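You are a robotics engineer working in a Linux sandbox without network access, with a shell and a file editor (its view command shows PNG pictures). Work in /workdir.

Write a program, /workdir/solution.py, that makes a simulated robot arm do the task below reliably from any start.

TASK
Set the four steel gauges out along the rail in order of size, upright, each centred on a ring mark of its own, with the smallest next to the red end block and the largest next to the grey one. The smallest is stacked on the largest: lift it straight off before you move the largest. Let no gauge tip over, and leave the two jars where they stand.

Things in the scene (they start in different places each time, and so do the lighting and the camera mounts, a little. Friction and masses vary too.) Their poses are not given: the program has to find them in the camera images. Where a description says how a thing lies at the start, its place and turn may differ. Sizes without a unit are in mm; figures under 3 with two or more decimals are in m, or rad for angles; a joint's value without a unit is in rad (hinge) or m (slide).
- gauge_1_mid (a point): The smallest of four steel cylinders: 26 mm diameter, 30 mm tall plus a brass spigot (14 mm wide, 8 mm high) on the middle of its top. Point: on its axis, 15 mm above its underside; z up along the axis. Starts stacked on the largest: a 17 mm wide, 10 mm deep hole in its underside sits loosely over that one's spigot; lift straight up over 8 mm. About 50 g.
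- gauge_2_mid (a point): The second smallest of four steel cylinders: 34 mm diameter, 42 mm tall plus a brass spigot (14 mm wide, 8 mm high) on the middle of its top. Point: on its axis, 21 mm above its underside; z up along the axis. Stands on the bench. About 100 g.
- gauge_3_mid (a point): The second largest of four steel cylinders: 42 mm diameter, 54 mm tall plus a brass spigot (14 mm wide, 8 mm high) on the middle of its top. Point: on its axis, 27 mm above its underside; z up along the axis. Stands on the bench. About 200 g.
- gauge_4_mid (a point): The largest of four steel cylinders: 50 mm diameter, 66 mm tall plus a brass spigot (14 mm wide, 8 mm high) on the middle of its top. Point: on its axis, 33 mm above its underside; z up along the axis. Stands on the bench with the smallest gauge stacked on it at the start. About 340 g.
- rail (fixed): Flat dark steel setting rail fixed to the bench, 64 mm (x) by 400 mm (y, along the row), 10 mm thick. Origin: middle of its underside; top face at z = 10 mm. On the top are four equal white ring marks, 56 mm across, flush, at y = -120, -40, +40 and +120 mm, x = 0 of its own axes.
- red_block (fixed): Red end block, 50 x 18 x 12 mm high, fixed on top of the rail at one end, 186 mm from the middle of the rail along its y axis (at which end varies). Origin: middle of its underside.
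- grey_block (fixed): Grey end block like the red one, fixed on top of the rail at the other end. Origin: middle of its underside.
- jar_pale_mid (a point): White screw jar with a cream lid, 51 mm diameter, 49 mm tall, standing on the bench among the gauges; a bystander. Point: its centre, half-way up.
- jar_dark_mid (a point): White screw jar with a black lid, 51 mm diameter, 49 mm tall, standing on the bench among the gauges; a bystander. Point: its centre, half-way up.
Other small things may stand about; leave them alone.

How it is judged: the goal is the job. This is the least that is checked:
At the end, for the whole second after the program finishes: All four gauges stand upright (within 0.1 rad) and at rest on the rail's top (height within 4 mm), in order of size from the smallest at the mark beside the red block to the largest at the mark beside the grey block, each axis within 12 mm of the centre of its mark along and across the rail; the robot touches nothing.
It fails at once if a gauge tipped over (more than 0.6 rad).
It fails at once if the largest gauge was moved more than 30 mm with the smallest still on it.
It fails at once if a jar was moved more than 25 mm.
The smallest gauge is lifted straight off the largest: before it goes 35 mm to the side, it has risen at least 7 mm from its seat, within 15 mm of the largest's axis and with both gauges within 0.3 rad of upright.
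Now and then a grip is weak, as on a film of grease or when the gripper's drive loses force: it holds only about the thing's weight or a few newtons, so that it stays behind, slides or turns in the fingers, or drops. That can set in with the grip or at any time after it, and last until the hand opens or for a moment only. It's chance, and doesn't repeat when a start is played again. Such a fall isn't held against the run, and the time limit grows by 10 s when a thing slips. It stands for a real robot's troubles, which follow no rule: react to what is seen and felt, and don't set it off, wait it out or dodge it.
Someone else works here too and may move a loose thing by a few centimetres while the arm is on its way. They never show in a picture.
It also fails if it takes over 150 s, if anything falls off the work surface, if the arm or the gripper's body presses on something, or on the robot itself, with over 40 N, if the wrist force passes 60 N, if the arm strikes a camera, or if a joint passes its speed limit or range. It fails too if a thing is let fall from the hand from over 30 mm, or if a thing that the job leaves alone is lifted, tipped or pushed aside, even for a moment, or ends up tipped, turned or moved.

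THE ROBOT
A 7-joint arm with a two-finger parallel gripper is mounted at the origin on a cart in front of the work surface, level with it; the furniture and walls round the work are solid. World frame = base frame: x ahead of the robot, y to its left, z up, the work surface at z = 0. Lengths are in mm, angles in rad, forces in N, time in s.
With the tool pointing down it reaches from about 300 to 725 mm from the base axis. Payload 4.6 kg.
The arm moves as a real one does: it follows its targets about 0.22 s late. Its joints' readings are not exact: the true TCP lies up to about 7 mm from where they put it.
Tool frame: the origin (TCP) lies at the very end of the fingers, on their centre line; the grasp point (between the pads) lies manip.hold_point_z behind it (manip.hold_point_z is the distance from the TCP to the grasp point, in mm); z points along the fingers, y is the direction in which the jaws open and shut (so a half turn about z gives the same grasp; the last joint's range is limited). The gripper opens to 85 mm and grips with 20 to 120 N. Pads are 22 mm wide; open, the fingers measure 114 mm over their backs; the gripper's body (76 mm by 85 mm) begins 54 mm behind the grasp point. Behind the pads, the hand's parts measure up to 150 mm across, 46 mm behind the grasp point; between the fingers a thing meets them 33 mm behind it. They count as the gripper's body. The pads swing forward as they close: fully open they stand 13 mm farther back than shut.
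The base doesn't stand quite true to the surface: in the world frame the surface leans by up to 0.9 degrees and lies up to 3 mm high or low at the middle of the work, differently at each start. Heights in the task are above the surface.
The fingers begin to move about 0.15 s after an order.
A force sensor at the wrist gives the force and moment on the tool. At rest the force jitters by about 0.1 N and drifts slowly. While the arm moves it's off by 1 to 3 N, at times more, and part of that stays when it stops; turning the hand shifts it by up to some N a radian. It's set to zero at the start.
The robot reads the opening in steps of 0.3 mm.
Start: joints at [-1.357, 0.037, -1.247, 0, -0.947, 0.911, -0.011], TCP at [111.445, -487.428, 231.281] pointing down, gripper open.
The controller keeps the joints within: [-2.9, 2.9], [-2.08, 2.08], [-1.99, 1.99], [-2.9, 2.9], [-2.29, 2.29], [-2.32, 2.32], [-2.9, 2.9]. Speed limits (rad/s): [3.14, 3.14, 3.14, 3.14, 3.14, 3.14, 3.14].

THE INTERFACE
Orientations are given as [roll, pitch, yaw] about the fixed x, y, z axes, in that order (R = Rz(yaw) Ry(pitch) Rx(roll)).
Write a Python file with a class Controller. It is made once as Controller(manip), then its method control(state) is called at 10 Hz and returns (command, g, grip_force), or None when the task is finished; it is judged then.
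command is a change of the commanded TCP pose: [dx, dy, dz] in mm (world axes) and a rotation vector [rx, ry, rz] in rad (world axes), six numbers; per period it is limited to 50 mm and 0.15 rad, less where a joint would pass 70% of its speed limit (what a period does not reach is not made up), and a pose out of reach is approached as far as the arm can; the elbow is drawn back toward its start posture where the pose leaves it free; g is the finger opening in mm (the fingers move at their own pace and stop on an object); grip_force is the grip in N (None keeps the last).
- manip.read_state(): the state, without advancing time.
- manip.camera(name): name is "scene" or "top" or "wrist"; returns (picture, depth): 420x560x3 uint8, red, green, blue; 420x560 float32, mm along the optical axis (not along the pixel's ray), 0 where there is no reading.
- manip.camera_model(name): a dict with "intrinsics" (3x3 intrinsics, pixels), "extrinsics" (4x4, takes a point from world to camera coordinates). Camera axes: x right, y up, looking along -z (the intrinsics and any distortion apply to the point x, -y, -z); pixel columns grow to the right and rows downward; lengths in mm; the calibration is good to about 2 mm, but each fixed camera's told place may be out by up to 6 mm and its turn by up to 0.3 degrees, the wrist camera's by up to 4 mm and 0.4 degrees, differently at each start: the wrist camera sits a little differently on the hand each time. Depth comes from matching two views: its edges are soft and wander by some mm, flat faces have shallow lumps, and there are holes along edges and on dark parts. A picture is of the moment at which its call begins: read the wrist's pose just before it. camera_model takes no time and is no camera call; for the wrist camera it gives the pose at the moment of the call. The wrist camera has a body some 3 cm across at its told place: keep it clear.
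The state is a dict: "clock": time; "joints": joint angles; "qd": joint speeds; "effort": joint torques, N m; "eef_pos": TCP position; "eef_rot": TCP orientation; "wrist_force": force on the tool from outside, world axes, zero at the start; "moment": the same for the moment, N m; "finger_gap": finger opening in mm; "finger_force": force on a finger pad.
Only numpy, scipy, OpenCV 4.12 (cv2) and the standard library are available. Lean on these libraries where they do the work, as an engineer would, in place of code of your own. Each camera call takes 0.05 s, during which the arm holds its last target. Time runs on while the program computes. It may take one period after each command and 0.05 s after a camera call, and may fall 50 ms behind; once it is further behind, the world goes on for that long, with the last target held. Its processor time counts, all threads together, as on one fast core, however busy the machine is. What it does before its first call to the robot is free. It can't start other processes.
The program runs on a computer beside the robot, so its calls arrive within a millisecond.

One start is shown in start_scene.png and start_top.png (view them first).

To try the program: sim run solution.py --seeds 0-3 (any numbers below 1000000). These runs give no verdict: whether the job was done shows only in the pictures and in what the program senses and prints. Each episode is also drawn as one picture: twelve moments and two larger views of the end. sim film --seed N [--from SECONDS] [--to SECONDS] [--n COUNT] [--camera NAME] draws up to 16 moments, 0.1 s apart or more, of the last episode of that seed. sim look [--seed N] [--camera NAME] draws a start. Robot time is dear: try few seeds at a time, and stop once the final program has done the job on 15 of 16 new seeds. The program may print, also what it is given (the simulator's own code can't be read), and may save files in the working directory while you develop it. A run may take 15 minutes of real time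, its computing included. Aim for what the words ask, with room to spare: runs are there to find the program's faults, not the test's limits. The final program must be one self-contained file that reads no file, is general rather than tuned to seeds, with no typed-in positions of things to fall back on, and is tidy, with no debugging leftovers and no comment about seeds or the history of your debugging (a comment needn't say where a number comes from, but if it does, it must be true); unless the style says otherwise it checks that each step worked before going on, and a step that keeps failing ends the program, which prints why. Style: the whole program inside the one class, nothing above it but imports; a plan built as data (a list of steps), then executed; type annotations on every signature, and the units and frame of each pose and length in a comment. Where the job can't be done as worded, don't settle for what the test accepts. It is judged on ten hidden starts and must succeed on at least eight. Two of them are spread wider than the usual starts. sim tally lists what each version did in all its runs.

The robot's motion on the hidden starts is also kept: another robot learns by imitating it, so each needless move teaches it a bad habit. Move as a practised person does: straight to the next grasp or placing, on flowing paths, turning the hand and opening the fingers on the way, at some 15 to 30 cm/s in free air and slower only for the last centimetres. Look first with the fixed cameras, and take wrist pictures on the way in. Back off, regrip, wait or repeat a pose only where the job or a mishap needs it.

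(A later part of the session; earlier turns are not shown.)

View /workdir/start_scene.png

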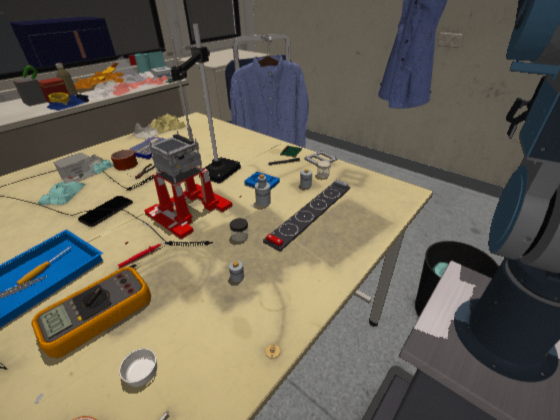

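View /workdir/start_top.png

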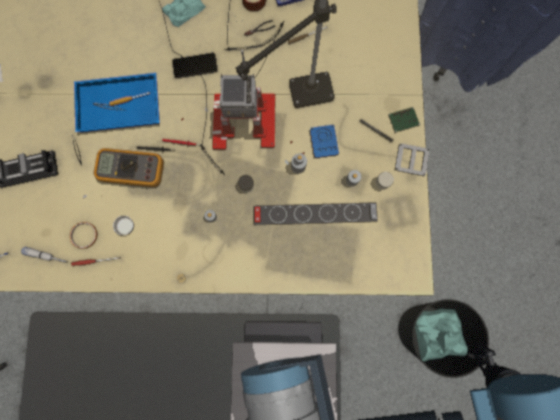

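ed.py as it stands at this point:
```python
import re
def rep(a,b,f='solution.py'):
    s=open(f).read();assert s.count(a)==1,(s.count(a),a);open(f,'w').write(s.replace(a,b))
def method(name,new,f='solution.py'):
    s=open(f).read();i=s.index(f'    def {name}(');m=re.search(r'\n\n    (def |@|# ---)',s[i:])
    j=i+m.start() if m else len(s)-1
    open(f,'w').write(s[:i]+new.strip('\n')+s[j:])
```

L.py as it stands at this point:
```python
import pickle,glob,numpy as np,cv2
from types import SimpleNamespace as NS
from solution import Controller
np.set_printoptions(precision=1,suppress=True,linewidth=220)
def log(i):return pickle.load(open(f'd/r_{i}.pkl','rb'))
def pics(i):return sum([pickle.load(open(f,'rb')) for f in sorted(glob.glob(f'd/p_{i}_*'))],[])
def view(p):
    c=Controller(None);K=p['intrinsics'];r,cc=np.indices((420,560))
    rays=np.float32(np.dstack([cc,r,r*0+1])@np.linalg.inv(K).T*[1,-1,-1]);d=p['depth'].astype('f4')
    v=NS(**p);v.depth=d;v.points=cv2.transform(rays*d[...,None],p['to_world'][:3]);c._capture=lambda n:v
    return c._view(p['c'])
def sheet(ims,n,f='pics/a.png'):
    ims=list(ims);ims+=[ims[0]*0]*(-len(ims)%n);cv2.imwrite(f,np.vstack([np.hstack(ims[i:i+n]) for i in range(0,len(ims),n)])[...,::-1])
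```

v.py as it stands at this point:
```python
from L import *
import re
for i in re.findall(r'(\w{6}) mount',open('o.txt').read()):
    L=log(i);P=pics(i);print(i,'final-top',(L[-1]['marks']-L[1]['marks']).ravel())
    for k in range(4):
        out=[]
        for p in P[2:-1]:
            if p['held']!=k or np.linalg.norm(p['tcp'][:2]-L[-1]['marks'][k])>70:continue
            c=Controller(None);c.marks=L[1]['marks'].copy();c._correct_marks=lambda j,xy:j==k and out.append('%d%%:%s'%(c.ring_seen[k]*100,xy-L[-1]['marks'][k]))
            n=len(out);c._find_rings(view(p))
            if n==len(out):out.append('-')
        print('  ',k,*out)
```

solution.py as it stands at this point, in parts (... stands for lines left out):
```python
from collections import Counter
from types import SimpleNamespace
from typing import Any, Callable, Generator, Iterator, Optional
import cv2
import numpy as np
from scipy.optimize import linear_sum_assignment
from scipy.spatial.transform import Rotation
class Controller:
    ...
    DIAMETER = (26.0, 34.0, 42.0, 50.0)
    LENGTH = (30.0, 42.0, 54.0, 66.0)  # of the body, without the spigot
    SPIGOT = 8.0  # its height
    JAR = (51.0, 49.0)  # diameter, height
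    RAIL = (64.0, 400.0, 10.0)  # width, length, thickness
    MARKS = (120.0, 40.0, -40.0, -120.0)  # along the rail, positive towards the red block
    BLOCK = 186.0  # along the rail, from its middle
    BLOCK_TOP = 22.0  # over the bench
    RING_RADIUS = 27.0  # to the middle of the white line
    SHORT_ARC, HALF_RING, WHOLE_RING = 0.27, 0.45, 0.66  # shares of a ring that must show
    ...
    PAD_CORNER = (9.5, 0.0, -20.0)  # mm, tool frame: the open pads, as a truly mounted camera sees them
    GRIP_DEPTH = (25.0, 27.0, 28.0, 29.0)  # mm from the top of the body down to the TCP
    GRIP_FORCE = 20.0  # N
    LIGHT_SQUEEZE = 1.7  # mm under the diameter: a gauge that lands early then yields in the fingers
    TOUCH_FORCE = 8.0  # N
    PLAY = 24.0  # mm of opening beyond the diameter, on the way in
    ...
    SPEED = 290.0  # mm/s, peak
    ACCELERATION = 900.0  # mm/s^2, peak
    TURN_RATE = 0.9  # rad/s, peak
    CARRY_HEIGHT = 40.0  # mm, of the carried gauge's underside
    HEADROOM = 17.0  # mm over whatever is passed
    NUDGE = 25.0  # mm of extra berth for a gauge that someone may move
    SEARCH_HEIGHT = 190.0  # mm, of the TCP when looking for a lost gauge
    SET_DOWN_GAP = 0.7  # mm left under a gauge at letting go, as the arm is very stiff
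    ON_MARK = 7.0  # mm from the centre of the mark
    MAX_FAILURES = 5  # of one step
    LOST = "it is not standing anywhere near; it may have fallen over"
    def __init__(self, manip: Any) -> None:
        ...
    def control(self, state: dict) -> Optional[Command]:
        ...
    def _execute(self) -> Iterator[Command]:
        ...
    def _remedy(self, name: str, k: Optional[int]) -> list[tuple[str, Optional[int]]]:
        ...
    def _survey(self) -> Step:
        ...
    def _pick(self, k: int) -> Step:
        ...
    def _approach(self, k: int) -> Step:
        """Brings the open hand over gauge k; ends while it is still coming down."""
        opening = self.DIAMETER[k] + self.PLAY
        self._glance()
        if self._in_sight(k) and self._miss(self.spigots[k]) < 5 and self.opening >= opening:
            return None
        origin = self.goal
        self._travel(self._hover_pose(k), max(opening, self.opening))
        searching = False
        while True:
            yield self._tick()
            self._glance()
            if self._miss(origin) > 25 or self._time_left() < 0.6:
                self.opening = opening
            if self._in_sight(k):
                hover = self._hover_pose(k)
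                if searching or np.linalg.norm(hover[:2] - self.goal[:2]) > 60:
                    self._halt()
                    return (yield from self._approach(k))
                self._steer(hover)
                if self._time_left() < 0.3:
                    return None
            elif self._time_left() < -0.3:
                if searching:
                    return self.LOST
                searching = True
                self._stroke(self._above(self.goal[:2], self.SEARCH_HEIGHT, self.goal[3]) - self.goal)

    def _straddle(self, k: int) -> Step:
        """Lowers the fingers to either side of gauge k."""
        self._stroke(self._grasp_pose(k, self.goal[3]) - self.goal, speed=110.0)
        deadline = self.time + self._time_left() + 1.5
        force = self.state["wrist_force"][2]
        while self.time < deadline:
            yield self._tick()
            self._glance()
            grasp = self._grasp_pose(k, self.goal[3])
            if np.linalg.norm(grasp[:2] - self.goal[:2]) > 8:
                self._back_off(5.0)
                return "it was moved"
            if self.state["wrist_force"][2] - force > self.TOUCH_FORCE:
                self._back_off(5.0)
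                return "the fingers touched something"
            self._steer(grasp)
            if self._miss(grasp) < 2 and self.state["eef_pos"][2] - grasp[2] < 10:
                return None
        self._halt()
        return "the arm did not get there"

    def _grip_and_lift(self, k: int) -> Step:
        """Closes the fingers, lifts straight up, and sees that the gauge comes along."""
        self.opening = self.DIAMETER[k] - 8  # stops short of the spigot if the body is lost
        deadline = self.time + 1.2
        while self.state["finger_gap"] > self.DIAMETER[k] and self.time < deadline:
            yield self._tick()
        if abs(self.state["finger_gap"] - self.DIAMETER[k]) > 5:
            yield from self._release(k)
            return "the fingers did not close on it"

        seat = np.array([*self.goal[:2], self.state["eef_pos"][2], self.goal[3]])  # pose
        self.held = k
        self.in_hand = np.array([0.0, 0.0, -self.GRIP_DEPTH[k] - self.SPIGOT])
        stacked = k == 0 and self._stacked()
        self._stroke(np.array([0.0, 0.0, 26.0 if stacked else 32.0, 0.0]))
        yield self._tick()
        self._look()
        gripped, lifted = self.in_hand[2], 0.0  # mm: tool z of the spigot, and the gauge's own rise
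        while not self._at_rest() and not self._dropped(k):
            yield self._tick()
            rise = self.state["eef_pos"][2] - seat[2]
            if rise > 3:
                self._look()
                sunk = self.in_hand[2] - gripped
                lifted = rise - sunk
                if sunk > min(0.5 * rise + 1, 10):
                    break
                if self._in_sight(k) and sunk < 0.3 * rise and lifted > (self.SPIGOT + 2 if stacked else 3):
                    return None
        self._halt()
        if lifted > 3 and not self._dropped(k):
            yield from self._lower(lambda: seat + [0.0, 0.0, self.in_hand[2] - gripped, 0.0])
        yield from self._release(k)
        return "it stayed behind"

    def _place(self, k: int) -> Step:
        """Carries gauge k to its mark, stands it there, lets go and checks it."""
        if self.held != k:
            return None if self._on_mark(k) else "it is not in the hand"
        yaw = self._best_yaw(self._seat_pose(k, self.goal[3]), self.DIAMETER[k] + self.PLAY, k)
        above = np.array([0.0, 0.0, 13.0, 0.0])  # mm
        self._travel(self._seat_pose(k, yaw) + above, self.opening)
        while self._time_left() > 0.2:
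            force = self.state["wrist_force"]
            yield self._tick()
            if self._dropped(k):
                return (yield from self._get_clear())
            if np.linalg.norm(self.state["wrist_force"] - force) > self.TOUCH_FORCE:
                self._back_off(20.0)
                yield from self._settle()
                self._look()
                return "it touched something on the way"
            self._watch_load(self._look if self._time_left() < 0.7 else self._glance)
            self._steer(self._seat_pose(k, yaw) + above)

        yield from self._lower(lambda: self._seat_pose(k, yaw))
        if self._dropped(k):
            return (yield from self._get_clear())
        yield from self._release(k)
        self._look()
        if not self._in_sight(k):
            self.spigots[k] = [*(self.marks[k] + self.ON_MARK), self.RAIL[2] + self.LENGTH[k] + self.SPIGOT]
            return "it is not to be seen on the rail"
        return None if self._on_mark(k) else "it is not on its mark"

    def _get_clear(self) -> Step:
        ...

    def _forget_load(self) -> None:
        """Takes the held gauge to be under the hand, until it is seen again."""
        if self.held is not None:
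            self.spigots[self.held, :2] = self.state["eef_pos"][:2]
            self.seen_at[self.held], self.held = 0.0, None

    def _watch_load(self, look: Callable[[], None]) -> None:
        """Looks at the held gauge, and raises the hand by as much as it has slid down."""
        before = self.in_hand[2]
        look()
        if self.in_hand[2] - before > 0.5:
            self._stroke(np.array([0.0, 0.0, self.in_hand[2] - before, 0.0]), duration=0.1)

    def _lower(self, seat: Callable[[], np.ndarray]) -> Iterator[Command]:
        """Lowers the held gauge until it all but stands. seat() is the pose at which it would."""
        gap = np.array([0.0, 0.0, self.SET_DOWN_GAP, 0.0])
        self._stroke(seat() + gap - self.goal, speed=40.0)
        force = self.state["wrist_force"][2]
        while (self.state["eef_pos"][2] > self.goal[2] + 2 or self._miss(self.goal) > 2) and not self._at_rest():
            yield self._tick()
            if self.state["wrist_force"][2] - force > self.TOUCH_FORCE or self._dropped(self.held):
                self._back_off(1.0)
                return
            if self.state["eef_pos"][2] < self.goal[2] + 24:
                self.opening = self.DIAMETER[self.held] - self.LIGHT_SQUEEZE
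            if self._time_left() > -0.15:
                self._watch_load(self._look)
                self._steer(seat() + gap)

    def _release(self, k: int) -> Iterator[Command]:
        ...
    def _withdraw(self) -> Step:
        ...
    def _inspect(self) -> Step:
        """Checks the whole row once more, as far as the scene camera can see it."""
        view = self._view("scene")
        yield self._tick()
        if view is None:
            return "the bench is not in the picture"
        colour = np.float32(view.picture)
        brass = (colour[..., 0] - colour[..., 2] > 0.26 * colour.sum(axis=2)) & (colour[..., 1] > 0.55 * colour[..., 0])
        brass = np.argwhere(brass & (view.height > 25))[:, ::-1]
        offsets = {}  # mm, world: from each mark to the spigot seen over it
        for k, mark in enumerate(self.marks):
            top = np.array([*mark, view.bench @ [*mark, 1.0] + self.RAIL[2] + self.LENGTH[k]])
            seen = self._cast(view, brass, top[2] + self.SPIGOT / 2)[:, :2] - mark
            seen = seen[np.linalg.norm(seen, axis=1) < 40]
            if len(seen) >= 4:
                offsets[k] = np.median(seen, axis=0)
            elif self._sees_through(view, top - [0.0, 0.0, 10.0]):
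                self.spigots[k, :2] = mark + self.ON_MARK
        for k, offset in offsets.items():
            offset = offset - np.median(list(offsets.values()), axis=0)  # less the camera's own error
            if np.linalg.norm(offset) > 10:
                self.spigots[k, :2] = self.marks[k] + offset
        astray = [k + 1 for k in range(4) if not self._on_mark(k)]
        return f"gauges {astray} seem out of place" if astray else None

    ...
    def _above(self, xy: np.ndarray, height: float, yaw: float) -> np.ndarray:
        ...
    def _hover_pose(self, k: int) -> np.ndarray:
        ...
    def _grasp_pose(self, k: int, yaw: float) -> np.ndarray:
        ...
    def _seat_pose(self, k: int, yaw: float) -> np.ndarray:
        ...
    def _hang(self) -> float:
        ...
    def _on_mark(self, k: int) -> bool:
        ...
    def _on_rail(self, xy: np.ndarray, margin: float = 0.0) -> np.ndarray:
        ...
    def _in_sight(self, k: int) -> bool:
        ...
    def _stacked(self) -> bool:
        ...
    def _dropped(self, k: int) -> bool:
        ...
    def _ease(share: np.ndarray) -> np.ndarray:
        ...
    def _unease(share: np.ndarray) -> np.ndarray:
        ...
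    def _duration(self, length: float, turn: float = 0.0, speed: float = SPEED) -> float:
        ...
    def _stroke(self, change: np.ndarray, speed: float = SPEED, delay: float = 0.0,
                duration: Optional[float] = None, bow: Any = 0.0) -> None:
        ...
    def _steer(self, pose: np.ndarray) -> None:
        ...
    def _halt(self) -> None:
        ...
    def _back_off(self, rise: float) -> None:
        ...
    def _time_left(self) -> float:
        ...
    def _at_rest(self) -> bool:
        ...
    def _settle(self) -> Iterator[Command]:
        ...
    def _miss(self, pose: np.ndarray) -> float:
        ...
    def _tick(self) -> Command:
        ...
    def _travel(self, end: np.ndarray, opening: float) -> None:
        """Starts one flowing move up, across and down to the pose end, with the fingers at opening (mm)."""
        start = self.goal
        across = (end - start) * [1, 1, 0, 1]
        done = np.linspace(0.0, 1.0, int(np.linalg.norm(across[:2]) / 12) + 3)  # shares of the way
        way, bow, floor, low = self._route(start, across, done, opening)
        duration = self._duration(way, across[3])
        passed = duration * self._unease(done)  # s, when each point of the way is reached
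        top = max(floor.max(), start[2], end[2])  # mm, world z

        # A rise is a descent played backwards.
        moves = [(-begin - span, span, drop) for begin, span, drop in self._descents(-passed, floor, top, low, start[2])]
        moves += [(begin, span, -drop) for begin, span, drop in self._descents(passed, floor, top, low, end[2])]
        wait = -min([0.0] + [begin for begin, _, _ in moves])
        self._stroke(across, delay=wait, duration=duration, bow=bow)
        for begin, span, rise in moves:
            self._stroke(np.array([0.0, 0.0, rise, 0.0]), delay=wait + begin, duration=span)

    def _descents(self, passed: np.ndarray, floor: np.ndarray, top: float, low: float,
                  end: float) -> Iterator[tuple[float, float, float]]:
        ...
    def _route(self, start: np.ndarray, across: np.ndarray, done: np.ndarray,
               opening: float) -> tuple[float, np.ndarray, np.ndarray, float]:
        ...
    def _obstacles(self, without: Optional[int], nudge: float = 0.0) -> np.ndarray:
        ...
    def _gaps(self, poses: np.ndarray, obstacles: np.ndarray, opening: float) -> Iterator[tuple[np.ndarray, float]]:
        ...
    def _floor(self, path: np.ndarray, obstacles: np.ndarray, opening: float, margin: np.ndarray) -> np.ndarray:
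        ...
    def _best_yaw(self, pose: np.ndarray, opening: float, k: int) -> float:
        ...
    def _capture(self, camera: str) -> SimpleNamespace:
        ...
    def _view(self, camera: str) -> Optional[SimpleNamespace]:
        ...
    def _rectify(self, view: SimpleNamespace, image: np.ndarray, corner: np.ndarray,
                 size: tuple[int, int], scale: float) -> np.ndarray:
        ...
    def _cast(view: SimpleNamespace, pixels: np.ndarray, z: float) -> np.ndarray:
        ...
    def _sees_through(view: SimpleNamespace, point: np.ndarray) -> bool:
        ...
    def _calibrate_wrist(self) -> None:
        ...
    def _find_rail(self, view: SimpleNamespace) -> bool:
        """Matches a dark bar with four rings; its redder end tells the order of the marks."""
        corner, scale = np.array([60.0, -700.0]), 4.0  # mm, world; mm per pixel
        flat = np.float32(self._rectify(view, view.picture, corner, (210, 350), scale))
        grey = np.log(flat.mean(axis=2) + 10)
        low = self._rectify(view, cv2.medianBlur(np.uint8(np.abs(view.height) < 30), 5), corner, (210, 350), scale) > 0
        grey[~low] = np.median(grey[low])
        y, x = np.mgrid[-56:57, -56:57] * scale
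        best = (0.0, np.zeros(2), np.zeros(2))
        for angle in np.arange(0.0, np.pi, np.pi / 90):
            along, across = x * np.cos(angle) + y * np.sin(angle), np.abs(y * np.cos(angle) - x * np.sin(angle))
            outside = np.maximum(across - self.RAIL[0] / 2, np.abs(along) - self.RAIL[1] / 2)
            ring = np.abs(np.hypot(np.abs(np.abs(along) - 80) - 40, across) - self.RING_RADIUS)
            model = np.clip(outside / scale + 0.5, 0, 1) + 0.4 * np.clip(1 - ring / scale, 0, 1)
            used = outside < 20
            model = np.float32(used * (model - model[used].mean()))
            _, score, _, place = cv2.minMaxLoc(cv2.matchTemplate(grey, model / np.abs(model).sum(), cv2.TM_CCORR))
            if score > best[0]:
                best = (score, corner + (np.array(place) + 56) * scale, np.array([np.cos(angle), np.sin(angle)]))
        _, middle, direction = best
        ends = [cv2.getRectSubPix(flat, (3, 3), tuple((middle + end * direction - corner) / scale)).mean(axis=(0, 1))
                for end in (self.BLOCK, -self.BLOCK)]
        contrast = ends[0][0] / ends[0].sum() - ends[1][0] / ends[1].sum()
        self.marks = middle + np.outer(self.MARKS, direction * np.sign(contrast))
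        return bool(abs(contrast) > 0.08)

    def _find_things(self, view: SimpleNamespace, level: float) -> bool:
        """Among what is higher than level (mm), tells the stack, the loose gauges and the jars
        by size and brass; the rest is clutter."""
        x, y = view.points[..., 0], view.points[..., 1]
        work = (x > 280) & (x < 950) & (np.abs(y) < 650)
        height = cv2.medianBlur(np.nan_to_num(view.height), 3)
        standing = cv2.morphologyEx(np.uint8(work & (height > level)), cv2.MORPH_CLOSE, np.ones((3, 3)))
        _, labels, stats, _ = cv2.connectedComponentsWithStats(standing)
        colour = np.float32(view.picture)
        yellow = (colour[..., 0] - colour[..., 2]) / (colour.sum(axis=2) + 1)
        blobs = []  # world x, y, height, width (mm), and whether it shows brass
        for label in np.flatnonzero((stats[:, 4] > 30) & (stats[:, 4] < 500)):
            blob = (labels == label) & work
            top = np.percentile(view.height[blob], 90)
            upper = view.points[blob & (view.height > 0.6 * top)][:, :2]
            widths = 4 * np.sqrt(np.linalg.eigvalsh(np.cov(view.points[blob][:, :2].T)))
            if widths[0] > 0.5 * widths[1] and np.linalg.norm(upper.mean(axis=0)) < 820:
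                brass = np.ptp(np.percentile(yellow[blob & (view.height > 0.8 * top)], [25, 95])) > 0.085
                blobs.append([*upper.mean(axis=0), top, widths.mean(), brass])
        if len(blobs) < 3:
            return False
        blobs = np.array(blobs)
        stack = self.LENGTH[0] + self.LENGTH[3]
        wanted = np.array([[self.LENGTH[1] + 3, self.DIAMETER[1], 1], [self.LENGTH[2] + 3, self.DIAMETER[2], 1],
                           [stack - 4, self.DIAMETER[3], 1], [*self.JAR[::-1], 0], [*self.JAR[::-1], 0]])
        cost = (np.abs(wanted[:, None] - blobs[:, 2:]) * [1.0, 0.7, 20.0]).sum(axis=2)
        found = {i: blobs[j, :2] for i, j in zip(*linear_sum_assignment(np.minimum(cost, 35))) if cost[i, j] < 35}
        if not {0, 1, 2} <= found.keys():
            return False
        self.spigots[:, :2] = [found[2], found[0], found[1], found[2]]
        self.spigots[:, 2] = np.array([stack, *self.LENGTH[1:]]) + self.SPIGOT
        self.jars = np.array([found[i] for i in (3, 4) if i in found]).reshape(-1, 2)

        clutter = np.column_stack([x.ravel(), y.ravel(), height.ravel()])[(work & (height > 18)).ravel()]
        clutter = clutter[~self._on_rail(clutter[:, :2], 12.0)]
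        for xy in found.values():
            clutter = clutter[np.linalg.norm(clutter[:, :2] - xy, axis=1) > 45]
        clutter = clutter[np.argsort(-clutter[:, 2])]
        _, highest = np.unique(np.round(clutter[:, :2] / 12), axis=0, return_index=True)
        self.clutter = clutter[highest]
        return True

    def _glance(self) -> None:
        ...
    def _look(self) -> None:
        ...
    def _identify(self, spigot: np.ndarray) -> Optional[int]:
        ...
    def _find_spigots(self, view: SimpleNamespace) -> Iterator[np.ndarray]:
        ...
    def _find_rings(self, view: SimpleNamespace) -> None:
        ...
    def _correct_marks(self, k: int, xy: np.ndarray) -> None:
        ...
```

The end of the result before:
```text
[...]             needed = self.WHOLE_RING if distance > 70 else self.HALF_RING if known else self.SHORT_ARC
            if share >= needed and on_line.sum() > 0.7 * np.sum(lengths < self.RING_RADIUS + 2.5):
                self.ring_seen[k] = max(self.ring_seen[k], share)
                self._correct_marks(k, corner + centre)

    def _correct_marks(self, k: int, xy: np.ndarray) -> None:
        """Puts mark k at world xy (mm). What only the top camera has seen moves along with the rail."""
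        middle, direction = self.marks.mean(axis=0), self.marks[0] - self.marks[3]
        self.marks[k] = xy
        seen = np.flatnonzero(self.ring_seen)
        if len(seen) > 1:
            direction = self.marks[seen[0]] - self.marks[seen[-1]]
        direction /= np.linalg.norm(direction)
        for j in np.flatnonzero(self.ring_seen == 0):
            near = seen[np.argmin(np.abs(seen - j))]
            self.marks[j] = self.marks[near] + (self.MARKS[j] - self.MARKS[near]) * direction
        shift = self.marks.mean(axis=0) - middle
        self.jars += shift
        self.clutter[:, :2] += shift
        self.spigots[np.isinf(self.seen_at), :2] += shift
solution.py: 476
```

```bash
cd /workdir; cat > e11.py <<'E'
from ed import *
rep("return (yield from self._approach(k))",'return "it is not where it was expected"')
rep('''            if np.linalg.norm(grasp[:2] - self.goal[:2]) > 8:
                self._back_off(5.0)
                return "it was moved"''','''            if np.linalg.norm(grasp[:2] - self.goal[:2]) > 8 or self.time - self.seen_at[k] > 0.6:
                self._back_off(5.0)
                return "it is no longer seen between the fingers"''')
rep('''            self.spigots[k] = [*(self.marks[k] + self.ON_MARK), self.RAIL[2] + self.LENGTH[k] + self.SPIGOT]
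''','''            self._doubt(k)
''')
rep('''                self.spigots[k, :2] = mark + self.ON_MARK
''','''                self._doubt(k)
''')
rep('''    def _watch_load(''','''    def _doubt(self, k: int) -> None:
        """Takes gauge k to be just off its mark, so that it is looked at again."""
        self.spigots[k] = [*(self.marks[k] + self.ON_MARK), self.RAIL[2] + self.LENGTH[k] + self.SPIGOT]

    def _watch_load(''')
rep('''        moves = [(-begin - span, span, drop) for begin, span, drop in self._descents(-passed, floor, top, low, start[2])]
''','''        rises = self._descents(-passed, floor, top, low, start[2])
        moves = [(-begin - span, span, drop) for begin, span, drop in rises]
''')
rep('''        corner, scale = np.array([60.0, -700.0]), 4.0  # mm, world; mm per pixel
        flat = np.float32(self._rectify(view, view.picture, corner, (210, 350), scale))''','''        corner, size, scale = np.array([60.0, -700.0]), (210, 350), 4.0  # mm, world; pixels; mm per pixel
        flat = np.float32(self._rectify(view, view.picture, corner, size, scale))''')
rep("corner, (210, 350), scale) > 0","corner, size, scale) > 0")
rep("        y, x = np.mgrid[-56:57, -56:57] * scale\n","        y, x = np.mgrid[-56:57, -56:57] * scale  # mm from the rail's middle, world axes\n")
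rep("best = (0.0, np.zeros(2), np.zeros(2))","best = (0.0, np.zeros(2), np.zeros(2))  # score, middle (mm, world), direction")
rep("        wanted = np.array(","        # Height, width (mm) and brass of gauge 1, gauge 2, the stack and the two jars.\n        wanted = np.array(")
rep("        origin = self.goal\n","        origin = self.goal  # pose\n")
rep('''        self._stroke(np.array([0.0, 0.0, 26.0 if stacked else 32.0, 0.0]))''','''        self._stroke(np.array([0.0, 0.0, 26.0 if stacked else 32.0, 0.0]))  # mm, world''')
rep("13.0, 0.0])  # mm","13.0, 0.0])  # mm, world: where the slow descent begins")
rep("self.SET_DOWN_GAP, 0.0])","self.SET_DOWN_GAP, 0.0])  # mm, world")
E
python3 e11.py; awk 'length>120{print FILENAME": "FNR}' solution.py; sed -n 325,520p solution.py; rm -f d/p_*; sim run solution.py --seeds 100-107
```

```text
        """Checks the whole row once more, as far as the scene camera can see it."""
        view = self._view("scene")
        yield self._tick()
        if view is None:
            return "the bench is not in the picture"
        colour = np.float32(view.picture)
        brass = (colour[..., 0] - colour[..., 2] > 0.26 * colour.sum(axis=2)) & (colour[..., 1] > 0.55 * colour[..., 0])
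        brass = np.argwhere(brass & (view.height > 25))[:, ::-1]
        offsets = {}  # mm, world: from each mark to the spigot seen over it
        for k, mark in enumerate(self.marks):
            top = np.array([*mark, view.bench @ [*mark, 1.0] + self.RAIL[2] + self.LENGTH[k]])
            seen = self._cast(view, brass, top[2] + self.SPIGOT / 2)[:, :2] - mark
            seen = seen[np.linalg.norm(seen, axis=1) < 40]
            if len(seen) >= 4:
                offsets[k] = np.median(seen, axis=0)
            elif self._sees_through(view, top - [0.0, 0.0, 10.0]):
                self._doubt(k)
        for k, offset in offsets.items():
            offset = offset - np.median(list(offsets.values()), axis=0)  # less the camera's own error
            if np.linalg.norm(offset) > 10:
                self.spigots[k, :2] = self.marks[k] + offset
        astray = [k + 1 for k in range(4) if not self._on_mark(k)]
        return f"gauges {astray} seem out of place" if astray else None

    # ------------------------------------------------------------------ poses and checks

    def _above(self, xy: np.ndarray, height: float, yaw: float) -> np.ndarray:
        """The pose at a height (mm) over the bench at world xy (mm)."""
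        return np.array([xy[0], xy[1], self.bench @ [xy[0], xy[1], 1.0] + height, yaw])

    def _hover_pose(self, k: int) -> np.ndarray:
        """The pose just over gauge k and its neighbours, turned so that the hand fits around it."""
        opening = self.DIAMETER[k] + self.PLAY
        pose = self._grasp_pose(k, self.goal[3])
        pose[3] = self._best_yaw(pose, opening, k)
        height = self._floor(pose[None], self._obstacles(None), opening, np.array([6.0]))[0]
        return self._above(pose[:2], height, pose[3])

    def _grasp_pose(self, k: int, yaw: float) -> np.ndarray:
        """The pose with the pads beside the upper part of gauge k."""
        return self._above(self.spigots[k, :2], self.spigots[k, 2] - self.SPIGOT - self.GRIP_DEPTH[k], yaw)

    def _seat_pose(self, k: int, yaw: float) -> np.ndarray:
        """The pose at which the held gauge k stands on its mark."""
        offset = Rotation.from_euler("xyz", [np.pi, 0.0, yaw]).apply(self.in_hand)  # mm, world
        pose = self._above(self.marks[k], self.RAIL[2] + self.LENGTH[k] + self.SPIGOT, yaw)
        pose[:3] -= offset
        return pose

    def _hang(self) -> float:
        """How far (mm) the held gauge's underside is below the TCP."""
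        return self.LENGTH[self.held] + self.SPIGOT + self.in_hand[2]

    def _on_mark(self, k: int) -> bool:
        height = self.spigots[k, 2] - self.SPIGOT - self.LENGTH[k]  # mm, of its underside
        return bool(np.linalg.norm(self.spigots[k, :2] - self.marks[k]) < self.ON_MARK
                    and abs(height - self.RAIL[2]) < 4)

    def _on_rail(self, xy: np.ndarray, margin: float = 0.0) -> np.ndarray:
        """Whether world xy (mm; one point or rows of them) lies over the rail or within margin (mm) of it."""
        along = self.marks[0] - self.marks[3]
        axes = np.array([[-along[1], along[0]], along]) / np.linalg.norm(along)
        offset = np.abs((xy - self.marks.mean(axis=0)) @ axes.T)
        return np.all(offset < np.array(self.RAIL[:2]) / 2 + margin, axis=-1)

    def _in_sight(self, k: int) -> bool:
        return bool(self.time - self.seen_at[k] < 0.3)

    def _stacked(self) -> bool:
        return bool(self.spigots[0, 2] > self.LENGTH[3] + self.LENGTH[0])

    def _dropped(self, k: int) -> bool:
        return bool(self.state["finger_gap"] < self.DIAMETER[k] - 4)

    # ------------------------------------------------------------------ motion
    # The commanded pose is a sum of smooth strokes that may overlap in time, so
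    # corners are rounded and a correction blends into a move that is under way.

    @staticmethod
    def _ease(share: np.ndarray) -> np.ndarray:
        """Share of a stroke's length covered at a share of its time."""
        share = np.clip(share, 0.0, 1.0)
        return share * share * (3 - 2 * share)

    @staticmethod
    def _unease(share: np.ndarray) -> np.ndarray:
        """The inverse of _ease."""
        return 0.5 - np.sin(np.arcsin(1 - 2 * np.clip(share, 0.0, 1.0)) / 3)

    def _duration(self, length: float, turn: float = 0.0, speed: float = SPEED) -> float:
        """Time (s) for a stroke of a length (mm) and turn (rad) at a peak speed (mm/s)."""
        return max(1.5 * length / speed, np.sqrt(6 * length / self.ACCELERATION),
                   1.5 * abs(turn) / self.TURN_RATE, 0.2)

    def _stroke(self, change: np.ndarray, speed: float = SPEED, delay: float = 0.0,
                duration: Optional[float] = None, bow: Any = 0.0) -> None:
        """Adds a change of pose; bow is its sideways bulge half-way (mm, world)."""
        duration = duration or self._duration(np.linalg.norm(change[:3]), change[3], speed)
        self.strokes.append(SimpleNamespace(start=self.time + delay, duration=duration, change=change, bow=bow))
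        self.goal = self.goal + change

    def _steer(self, pose: np.ndarray) -> None:
        """Lets the move under way end at pose instead."""
        change = pose - self.goal
        length = np.linalg.norm(change[:3])
        if length > 0.7 or abs(change[3]) > 0.01:
            self._stroke(change, duration=max(self._duration(length, change[3]), self._time_left() - 0.4))

    def _halt(self) -> None:
        self.strokes = [SimpleNamespace(start=self.time, duration=0.01, change=np.zeros(4), bow=0.0)]
        self.goal = self.commanded.copy()

    def _back_off(self, rise: float) -> None:
        """Takes the target, which runs ahead of the arm, back to rise (mm) over the TCP."""
        self._halt()
        self._stroke(np.array([0.0, 0.0, self.state["eef_pos"][2] + rise - self.goal[2], 0.0]), duration=0.1)

    def _time_left(self) -> float:
        """Time (s) until the strokes end; negative once they have."""
        return max((s.start + s.duration for s in self.strokes), default=0.0) - self.time

    def _at_rest(self) -> bool:
        return self._time_left() < -0.5

    def _settle(self) -> Iterator[Command]:
        """Lets the strokes run out and the arm all but catch up."""
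        while self._time_left() > -0.25:
            yield self._tick()

    def _miss(self, pose: np.ndarray) -> float:
        """Horizontal distance (mm) from the TCP to a pose."""
        return float(np.linalg.norm(self.state["eef_pos"][:2] - pose[:2]))

    def _tick(self) -> Command:
        """The command that follows the strokes for one period."""
        target = self.goal.copy()
        for s in self.strokes:
            done = self._ease((self.time + 0.1 - s.start) / s.duration)
            target += (done - 1) * s.change + 4 * done * (1 - done) * s.bow
        step = target - self.commanded
        step /= max(1.0, np.linalg.norm(step[:3]) / 48, abs(step[3]) / 0.145)
        self.commanded = self.commanded + step
        return np.array([*step[:3], 0.0, 0.0, step[3]]), self.opening, self.GRIP_FORCE

    def _travel(self, end: np.ndarray, opening: float) -> None:
        """Starts one flowing move up, across and down to the pose end, with the fingers at opening (mm)."""
        start = self.goal
        across = (end - start) * [1, 1, 0, 1]
        done = np.linspace(0.0, 1.0, int(np.linalg.norm(across[:2]) / 12) + 3)  # shares of the way
        way, bow, floor, low = self._route(start, across, done, opening)
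        duration = self._duration(way, across[3])
        passed = duration * self._unease(done)  # s, when each point of the way is reached
        top = max(floor.max(), start[2], end[2])  # mm, world z

        # A rise is a descent played backwards.
        rises = self._descents(-passed, floor, top, low, start[2])
        moves = [(-begin - span, span, drop) for begin, span, drop in rises]
        moves += [(begin, span, -drop) for begin, span, drop in self._descents(passed, floor, top, low, end[2])]
        wait = -min([0.0] + [begin for begin, _, _ in moves])
        self._stroke(across, delay=wait, duration=duration, bow=bow)
        for begin, span, rise in moves:
            self._stroke(np.array([0.0, 0.0, rise, 0.0]), delay=wait + begin, duration=span)

    def _descents(self, passed: np.ndarray, floor: np.ndarray, top: float, low: float,
                  end: float) -> Iterator[tuple[float, float, float]]:
        """Begin (s), duration (s) and drop (mm) of the strokes from top down to end that stay over
        the floor at the times passed: to low as soon as may be, and to end as the move ends.
        All levels are world z in mm."""
        room = top - floor
        for level in (low, end) if end < low < top - 10 else (end,):
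            drop, top = top - level, level
            if drop > 0.01:
                span = self._duration(drop, speed=220.0)
                binding = (room < drop - 0.01) | (level == end)
                begin = np.max((passed - span * self._unease(room / drop))[binding], initial=passed.min())
                room = room - drop * self._ease((passed - begin) / span)
                yield begin, span, drop

    def _route(self, start: np.ndarray, across: np.ndarray, done: np.ndarray,
               opening: float) -> tuple[float, np.ndarray, np.ndarray, float]:
        """Chooses the way for a level move from the pose start. Returns its length, its bow,
        the least safe world z of the TCP at each share done, and the z for carrying (all mm)."""
        length = np.linalg.norm(across[:2])
        from_ends = np.minimum(done, 1 - done) * length  # mm
        obstacles = self._obstacles(self.held, self.NUDGE)
        bench = self._above(start[:2] + across[:2] / 2, 0.0, 0.0)[2]  # mm, world z
        routes = []
        # A load is taken round things rather than over them, and not along the rail's
        # edge, where it would topple if it fell, as long as that is no great detour.
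        for bulge in (0.0,) if self.held is None else (0.0, 0.1, -0.1, 0.2, -0.2):
            bow = bulge * np.array([-across[1], across[0], 0.0, 0.0])
            path = start + np.outer(done, across) + np.outer(4 * done * (1 - done), bow)
            floor = bench + self._floor(path, obstacles, opening, np.minimum(6 + from_ends / 3, 22))
            way = np.linalg.norm(np.diff(path[:, :2], axis=0), axis=1).sum()
            if not routes or np.linalg.norm(path[:, :2], axis=1).min() > 330:
                on_edge = np.mean(self._on_rail(path[:, :2], 18.0) & ~self._on_rail(path[:, :2], -8.0))
seed 100: ran (27.4 s)
  peaks (forces smoothed over 0.04 s; joint_speed as a share of its limit): {'wrist_N': 14.89, 'joint_speed': 0.29}
  printed:
    All four gauges stand on their marks.
seed 101: ran (27.6 s)
  peaks (forces smoothed over 0.04 s; joint_speed as a share of its limit): {'wrist_N': 17.67, 'joint_speed': 0.29}
  printed:
    All four gauges stand on their marks.
seed 102: ran (26.05 s)
  peaks (forces smoothed over 0.04 s; joint_speed as a share of its limit): {'wrist_N': 15.01, 'joint_speed': 0.23}; upsets: ['gauge_2 was moved 26 mm at 3.5 s']
  printed:
    All four gauges stand on their marks.
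seed 103: ran (29.65 s)
  peaks (forces smoothed over 0.04 s; joint_speed as a share of its limit): {'wrist_N': 15.67, 'joint_speed': 0.3}; upsets: ['gauge_2 was moved 18 mm at 8.9 s']
  printed:
    11.7 s, pick gauge 2: it stayed behind
    All four gauges stand on their marks.
seed 104: ran (32.1 s)
  peaks (forces smoothed over 0.04 s; joint_speed as a share of its limit): {'wrist_N': 14.04, 'joint_speed': 0.35}
  printed:
    24.7 s, pick gauge 4: it stayed behind
    All four gauges stand on their marks.
seed 105: ran (29.95 s)
  peaks (forces smoothed over 0.04 s; joint_speed as a share of its limit): {'wrist_N': 15.45, 'joint_speed': 0.26}; upsets: ['gauge_2 was moved 29 mm at 9.0 s']
  printed:
    10.4 s, pick gauge 2: it is not where it was expected
    All four gauges stand on their marks.
seed 106: ran (27.65 s)
  peaks (forces smoothed over 0.04 s; joint_speed as a share of its limit): {'wrist_N': 13.62, 'joint_speed': 0.31}
  printed:
    5.0 s, pick gauge 1: it is not where it was expected
    6.3 s, pick gauge 1: it is no longer seen between the fingers
    7.3 s, pick gauge 1: it is no longer seen between the fingers
    20.9 s, pick gauge 3: it is no longer seen between the fingers
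    21.7 s, pick gauge 3: it is no longer seen between the fingers
    23.1 s, pick gauge 3: it is not where it was expected
    24.7 s, pick gauge 3: it is no longer seen between the fingers
    25.4 s, pick gauge 3: it is no longer seen between the fingers
    Giving up at 'pick gauge 3' after 5 failure(s): it is no longer seen between the fingers.
seed 107: ran (28.4 s)
  peaks (forces smoothed over 0.04 s; joint_speed as a share of its limit): {'wrist_N': 14.45, 'joint_speed': 0.26}
  printed:
    All four gauges stand on their marks.
seed 100 drawn, picture: /workdir/pics/film_64_100.png
seed 101 drawn, picture: /workdir/pics/film_64_101.png
seed 102 drawn, picture: /workdir/pics/film_64_102.png
seed 103 drawn, picture: /workdir/pics/film_64_103.png
seed 104 drawn, picture: /workdir/pics/film_64_104.png
seed 105 drawn, picture: /workdir/pics/film_64_105.png
seed 106 drawn, picture: /workdir/pics/film_64_106.png
seed 107 drawn, picture: /workdir/pics/film_64_107.png
8 run
```

```bash
cd /workdir; python3 mk.py; sim run dev.py --seeds 105,106 | grep -v "drawn\|printed" | tee o.txt; cat > v.py <<'E'
from L import *
import re
ids=re.findall(r'(\w{6}) mount',open('o.txt').read());ims=[]
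for i in ids:
    L=log(i);n=0
    for p in pics(i)[2:]:
        l=min(L,key=lambda l:abs(l['clock']-p['t']))
        if p['c']!='wrist' or l['ph'] not in('approach','straddle'):continue
        d=np.linalg.norm(l['sp'][:,:2]-p['tcp'][:2],axis=1)
        if d.min()>35:continue
        v=view(p)
        if not any(np.linalg.norm(s[:2]-p['tcp'][:2])<60 for s in Controller(None)._find_spigots(v)):
            n+=1
            if n%2 and len(ims)<12:
                a=cv2.resize(p['picture'][140:380,160:440],None,fx=1.5,fy=1.5);cv2.putText(a,i+' %.1f'%p['t'],(5,20),0,.6,(255,0,0));ims.append(a)
    print(i,n)
sheet(ims,4)
E
python3 v.py
```

View /workdir/pics/a.png

```text
seed 105: ran (31.7 s)
  peaks (forces smoothed over 0.04 s; joint_speed as a share of its limit): {'wrist_N': 15.63, 'joint_speed': 0.26}; upsets: ['gauge_2 was moved 29 mm at 9.0 s']
    3cca61 mount [ 1.4  3.4 -0.1] marks [464.   4. 464.  84. 464. 164. 464. 244.] sp [ 489.2  412.8  660.2 -120.5  548.   -51.1] 424 2
     grip (0,) 4.1 [552.5 -62.3 103.9] yaw -1.35 hand [ -0.3   0.2 -32.4] gap 24.3 None
     place (0,) 7.2 err [ 0.1 -0.4 -0. ] yaw -1.35 hand [ -0.3   0.2 -32.3] [100 100   0   0] None
    10.4 s, pick gauge 2: it is not where it was expected
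     grip (1,) 11.6 [510.4 424.4  49.9] yaw -1.35 hand [  0.    0.3 -34.2] gap 32.0 None
     place (1,) 15.2 err [ 0.1 -0.3 -0. ] yaw -1.35 hand [ -0.    0.3 -34.3] [100 100 100 100] None
     grip (2,) 17.8 [ 659.7 -127.5   61.9] yaw -1.35 hand [ -0.7   0.3 -35.6] gap 40.0 None
     place (2,) 21.4 err [-0.2 -0.9 -0. ] yaw -1.35 hand [ -0.7   0.3 -35.8] [100 100 100 100] None
     grip (3,) 23.9 [552.7 -62.7  73.9] yaw -1.35 hand [ -0.9   0.2 -31.3] gap 67.3 it stayed behind
    24.9 s, pick gauge 4: it stayed behind
     grip (3,) 25.6 [553.  -62.2  74. ] yaw -1.35 hand [ -0.4   0.2 -36.4] gap 48.1 None
     place (3,) 29.2 err [-0.2 -0.7 -0. ] yaw -1.35 hand [ -0.4   0.2 -36.4] [100 100 100 100] None
    All four gauges stand on their marks.
    cpu [15.7 19.2 37.6 87.6] 2.928577500000001
seed 106: ran (27.65 s)
  peaks (forces smoothed over 0.04 s; joint_speed as a share of its limit): {'wrist_N': 13.62, 'joint_speed': 0.31}
    31137c mount [0.4 0.7 0.5] marks [ 436.   84.  436.    4.  436.  -76.  436. -156.] sp [ 638.3 -249.5  600.6  184.2  611.4   24.6] 445 2
    5.0 s, pick gauge 1: it is not where it was expected
    6.3 s, pick gauge 1: it is no longer seen between the fingers
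    7.3 s, pick gauge 1: it is no longer seen between the fingers
     grip (0,) 8.6 [622.7  29.9 104.7] yaw -1.35 hand [  0.    0.2 -32.3] gap 24.3 None
     place (0,) 11.7 err [-0.4 -0.6  0.3] yaw -1.35 hand [  0.1   0.2 -32.3] [100 100 100 100] None
     grip (1,) 14.9 [ 646.  -246.5   50.3] yaw -1.35 hand [ -0.7   0.3 -34.8] gap 32.0 None
     place (1,) 18.6 err [-0.1 -0.8  0.4] yaw -1.35 hand [ -0.6   0.2 -34.9] [100 100 100 100] None
    20.9 s, pick gauge 3: it is no longer seen between the fingers
    21.7 s, pick gauge 3: it is no longer seen between the fingers
    23.1 s, pick gauge 3: it is not where it was expected
    24.7 s, pick gauge 3: it is no longer seen between the fingers
    25.4 s, pick gauge 3: it is no longer seen between the fingers
    Giving up at 'pick gauge 3' after 5 failure(s): it is no longer seen between the fingers.
    cpu [13.5 13.6 34.2 86.6] 5.700185000000024
2 run
3cca61 2
31137c 26
```

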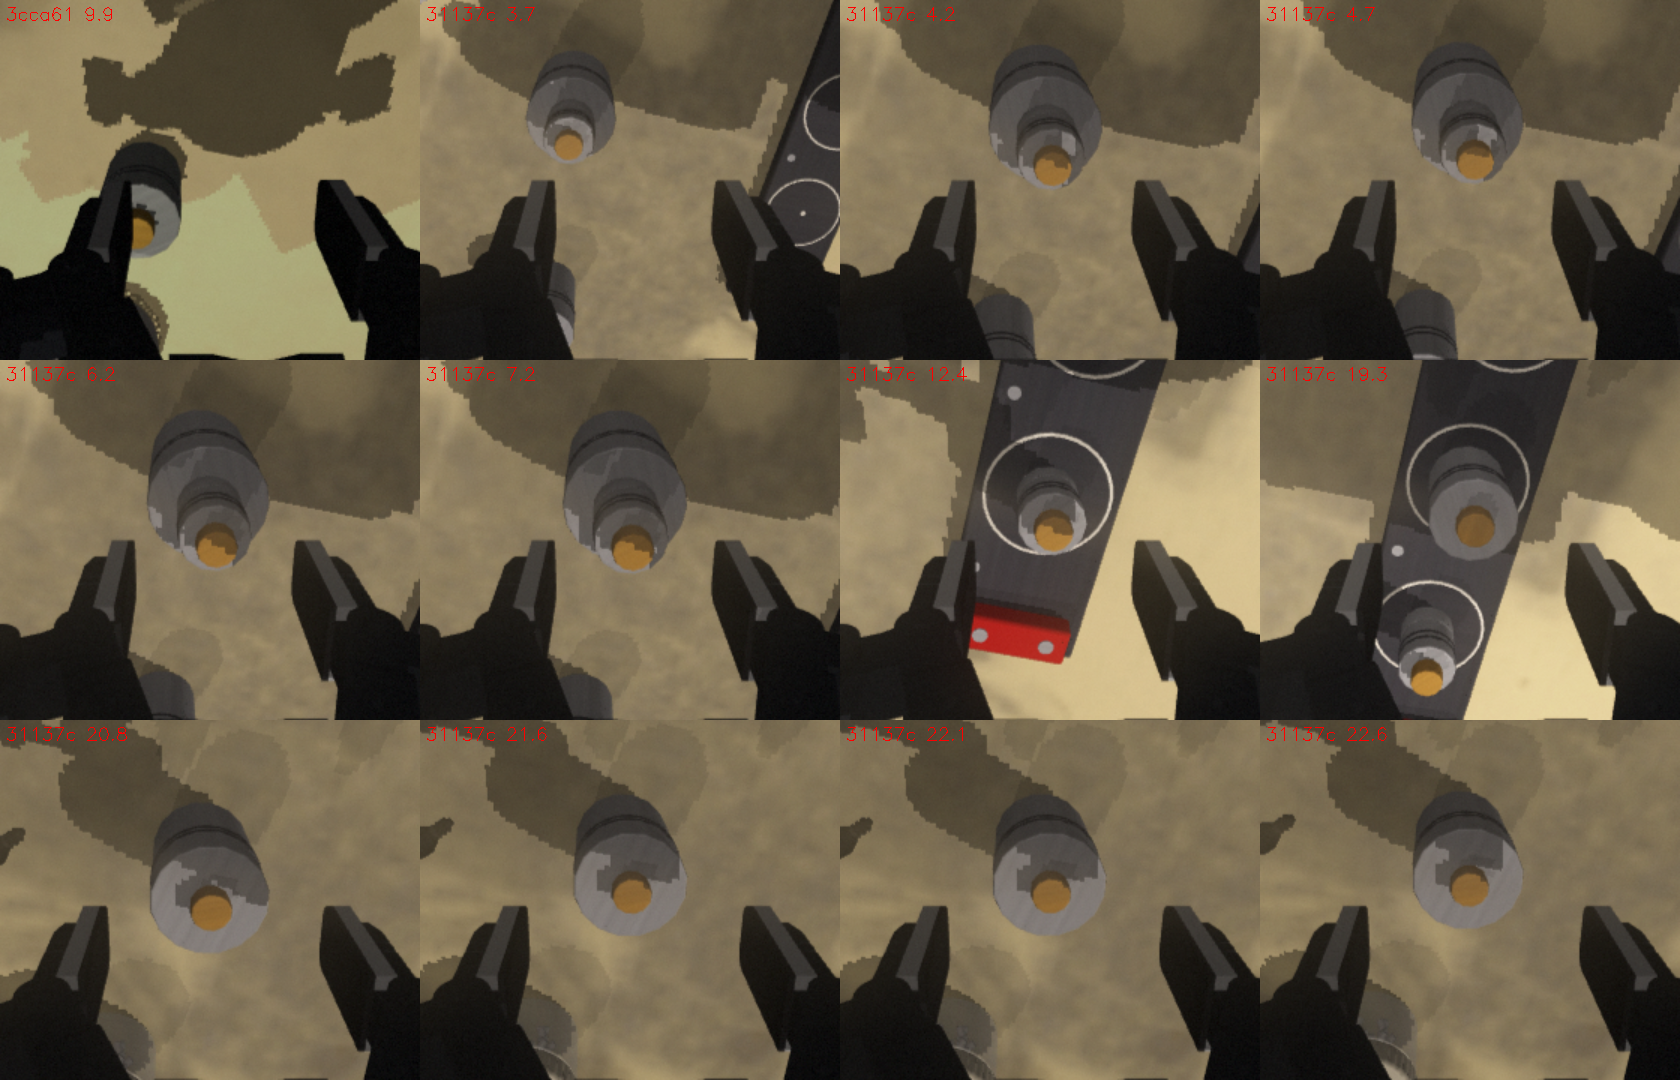

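```bash
cd /workdir; cat > v.py <<'E'
from L import *
import re
def new(view,S=85):
        hsv = cv2.cvtColor(view.picture, cv2.COLOR_RGB2HSV)
        brass = cv2.inRange(hsv, (8, S, 20), (35, 255, 255))
        brass[~(view.height > 25)] = 0
        brass = cv2.morphologyEx(brass, cv2.MORPH_OPEN, np.ones((4, 4)))
        _, labels, stats, centres = cv2.connectedComponentsWithStats(brass)
        for label in np.flatnonzero((stats[:, 4] > 50) & (stats[:, 4] < 3000)):
            left, top, width, height, area = stats[label];m=max(width,height)
            w = np.s_[max(top - m, 0):top + height+m, max(left - m, 0):left + width+m]
            P=view.points[w];px=labels[w]==label;z=np.percentile(P[px][:,2],70);c=np.median(P[px][:,:2],0)
            d=np.linalg.norm(P[...,:2]-c,axis=2)
            t=(d<11)&(abs(P[...,2]-z)<2)
            c=P[t][:,:2].mean(0);z=np.median(P[t][:,2]);sc=np.median(view.depth[w][t])/view.intrinsics[0,0]
            d=np.linalg.norm(P[...,:2]-c,axis=2);off=abs(P[...,2]-z+8);ar=(abs(d-10)<2)&(off<12);f=ar&(off<4.5)
            yield np.r_[c,z],t.sum()*sc**2,f.sum()/max(ar.sum(),1),f.sum()*sc**2,np.median(hsv[w][t][:,1]),np.median(hsv[w][f][:,1]) if f.any() else -1,np.median(hsv[abs(view.height)<3][::20,1])
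for i in re.findall(r'(\w{6}) mount',open('o.txt').read()):
    D=[];X=[]
    for p in pics(i)[2:-1]:
        v=view(p)
        if v is None:continue
        old=list(Controller(None)._find_spigots(v))
        for n in new(v):
            m=[o for o in old if np.linalg.norm(o-n[0])<8]
            if m:D.append([*(n[0]-m[0]),*n[1:],np.linalg.norm(n[0][:2]-p['tcp'][:2])])
            else:X.append([p['t'],*n[0],*n[1:],np.linalg.norm(n[0][:2]-p['tcp'][:2])])
    D=np.array(D);print(i,len(D));print(np.percentile(D[D[:,-1]<40],[0,5,50,95,100],axis=0));print(np.percentile(D[D[:,-1]>40],[0,5,50,95,100],axis=0));print(np.array(X))
E
python3 v.py
```

```text
3cca61 9
[[  0.1  -0.8  -0.3 118.6   1.  168.2 180.   17.   80.    2.8]
 [  0.1  -0.8  -0.3 119.    1.  168.4 180.1  17.1  80.    3.8]
 [  0.2  -0.6  -0.2 122.3   1.  170.5 180.5  17.5  80.5  12.5]
 [  0.2  -0.3  -0.2 125.6   1.  172.7 180.9  17.9  81.   21.3]
 [  0.2  -0.3  -0.2 126.    1.  172.9 181.   18.   81.   22.2]]
[[ -1.8  -2.2  -0.3  75.7   0.6 146.7 176.   17.   77.   53. ]
 [ -1.7  -2.2  -0.3  86.9   0.7 149.3 176.6  17.   77.6  55.7]
 [  0.3  -1.1  -0.2 131.4   1.  201.6 180.   18.   80.  108.2]
 [  3.    0.3  -0.  139.9   1.  218.  181.4  18.9  84.8 203. ]
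 [  3.5   0.4   0.  141.4   1.  219.2 182.   19.   86.  206. ]]
[[ 1.9  nan  nan ... -1.  69.   nan]
 [ 2.2  nan  nan ... -1.  77.   nan]
 [ 2.5  nan  nan ... -1.  79.   nan]
 ...
 [28.6  nan  nan ... -1.  80.   nan]
 [29.2  nan  nan ... -1.  79.   nan]
 [29.2  nan  nan ... -1.  79.   nan]]
31137c 7
[[  0.3  -1.2  -0.3 123.6   0.9 150.3 164.   17.   81.    0.6]
 [  0.3  -1.1  -0.3 123.8   0.9 153.1 164.1  17.5  81.6   0.6]
 [  0.3  -0.4  -0.2 125.3   0.9 178.8 165.   22.   87.    0.9]
 [  0.4  -0.4  -0.2 134.7   1.  192.9 169.5  23.8  87.    1.6]
 [  0.4  -0.4  -0.1 135.8   1.  194.4 170.   24.   87.    1.7]]
[[ -1.4  -2.1  -0.4  95.4   0.7 175.5 152.   14.   83.   59.9]
 [ -1.3  -1.9  -0.3  96.    0.7 177.7 154.6  14.2  83.3  70.1]
 [ -0.6  -0.4  -0.1 117.1   0.9 198.7 175.   17.2  85.  162. ]
 [  0.8   0.2  -0.  142.2   1.  226.2 184.4  21.6  87.5 251.8]
 [  1.1   0.3  -0.  143.5   1.  229.6 185.   22.   88.  261.6]]
[[ 2.5  nan  nan ... -1.  85.   nan]
 [ 2.7  nan  nan ... -1.  83.   nan]
 [ 2.7  nan  nan ... -1.  83.   nan]
 ...
 [24.6  nan  nan ... -1.  86.   nan]
 [24.8  nan  nan ... -1.  85.   nan]
 [25.1  nan  nan ... -1.  86.   nan]]
/workdir/v.py:15: RuntimeWarning: Mean of empty slice.
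  c=P[t][:,:2].mean(0);z=np.median(P[t][:,2]);sc=np.median(view.depth[w][t])/view.intrinsics[0,0]
numpy/_core/_methods.py:136: RuntimeWarning: invalid value encountered in divide
  ret = um.true_divide(
numpy/_core/fromnumeric.py:3860: RuntimeWarning: Mean of empty slice.
  return _methods._mean(a, axis=axis, dtype=dtype,
numpy/_core/_methods.py:144: RuntimeWarning: invalid value encountered in divide
  ret = ret.dtype.type(ret / rcount)
numpy/_core/_methods.py:144: RuntimeWarning: invalid value encountered in scalar divide
  ret = ret.dtype.type(ret / rcount)
```

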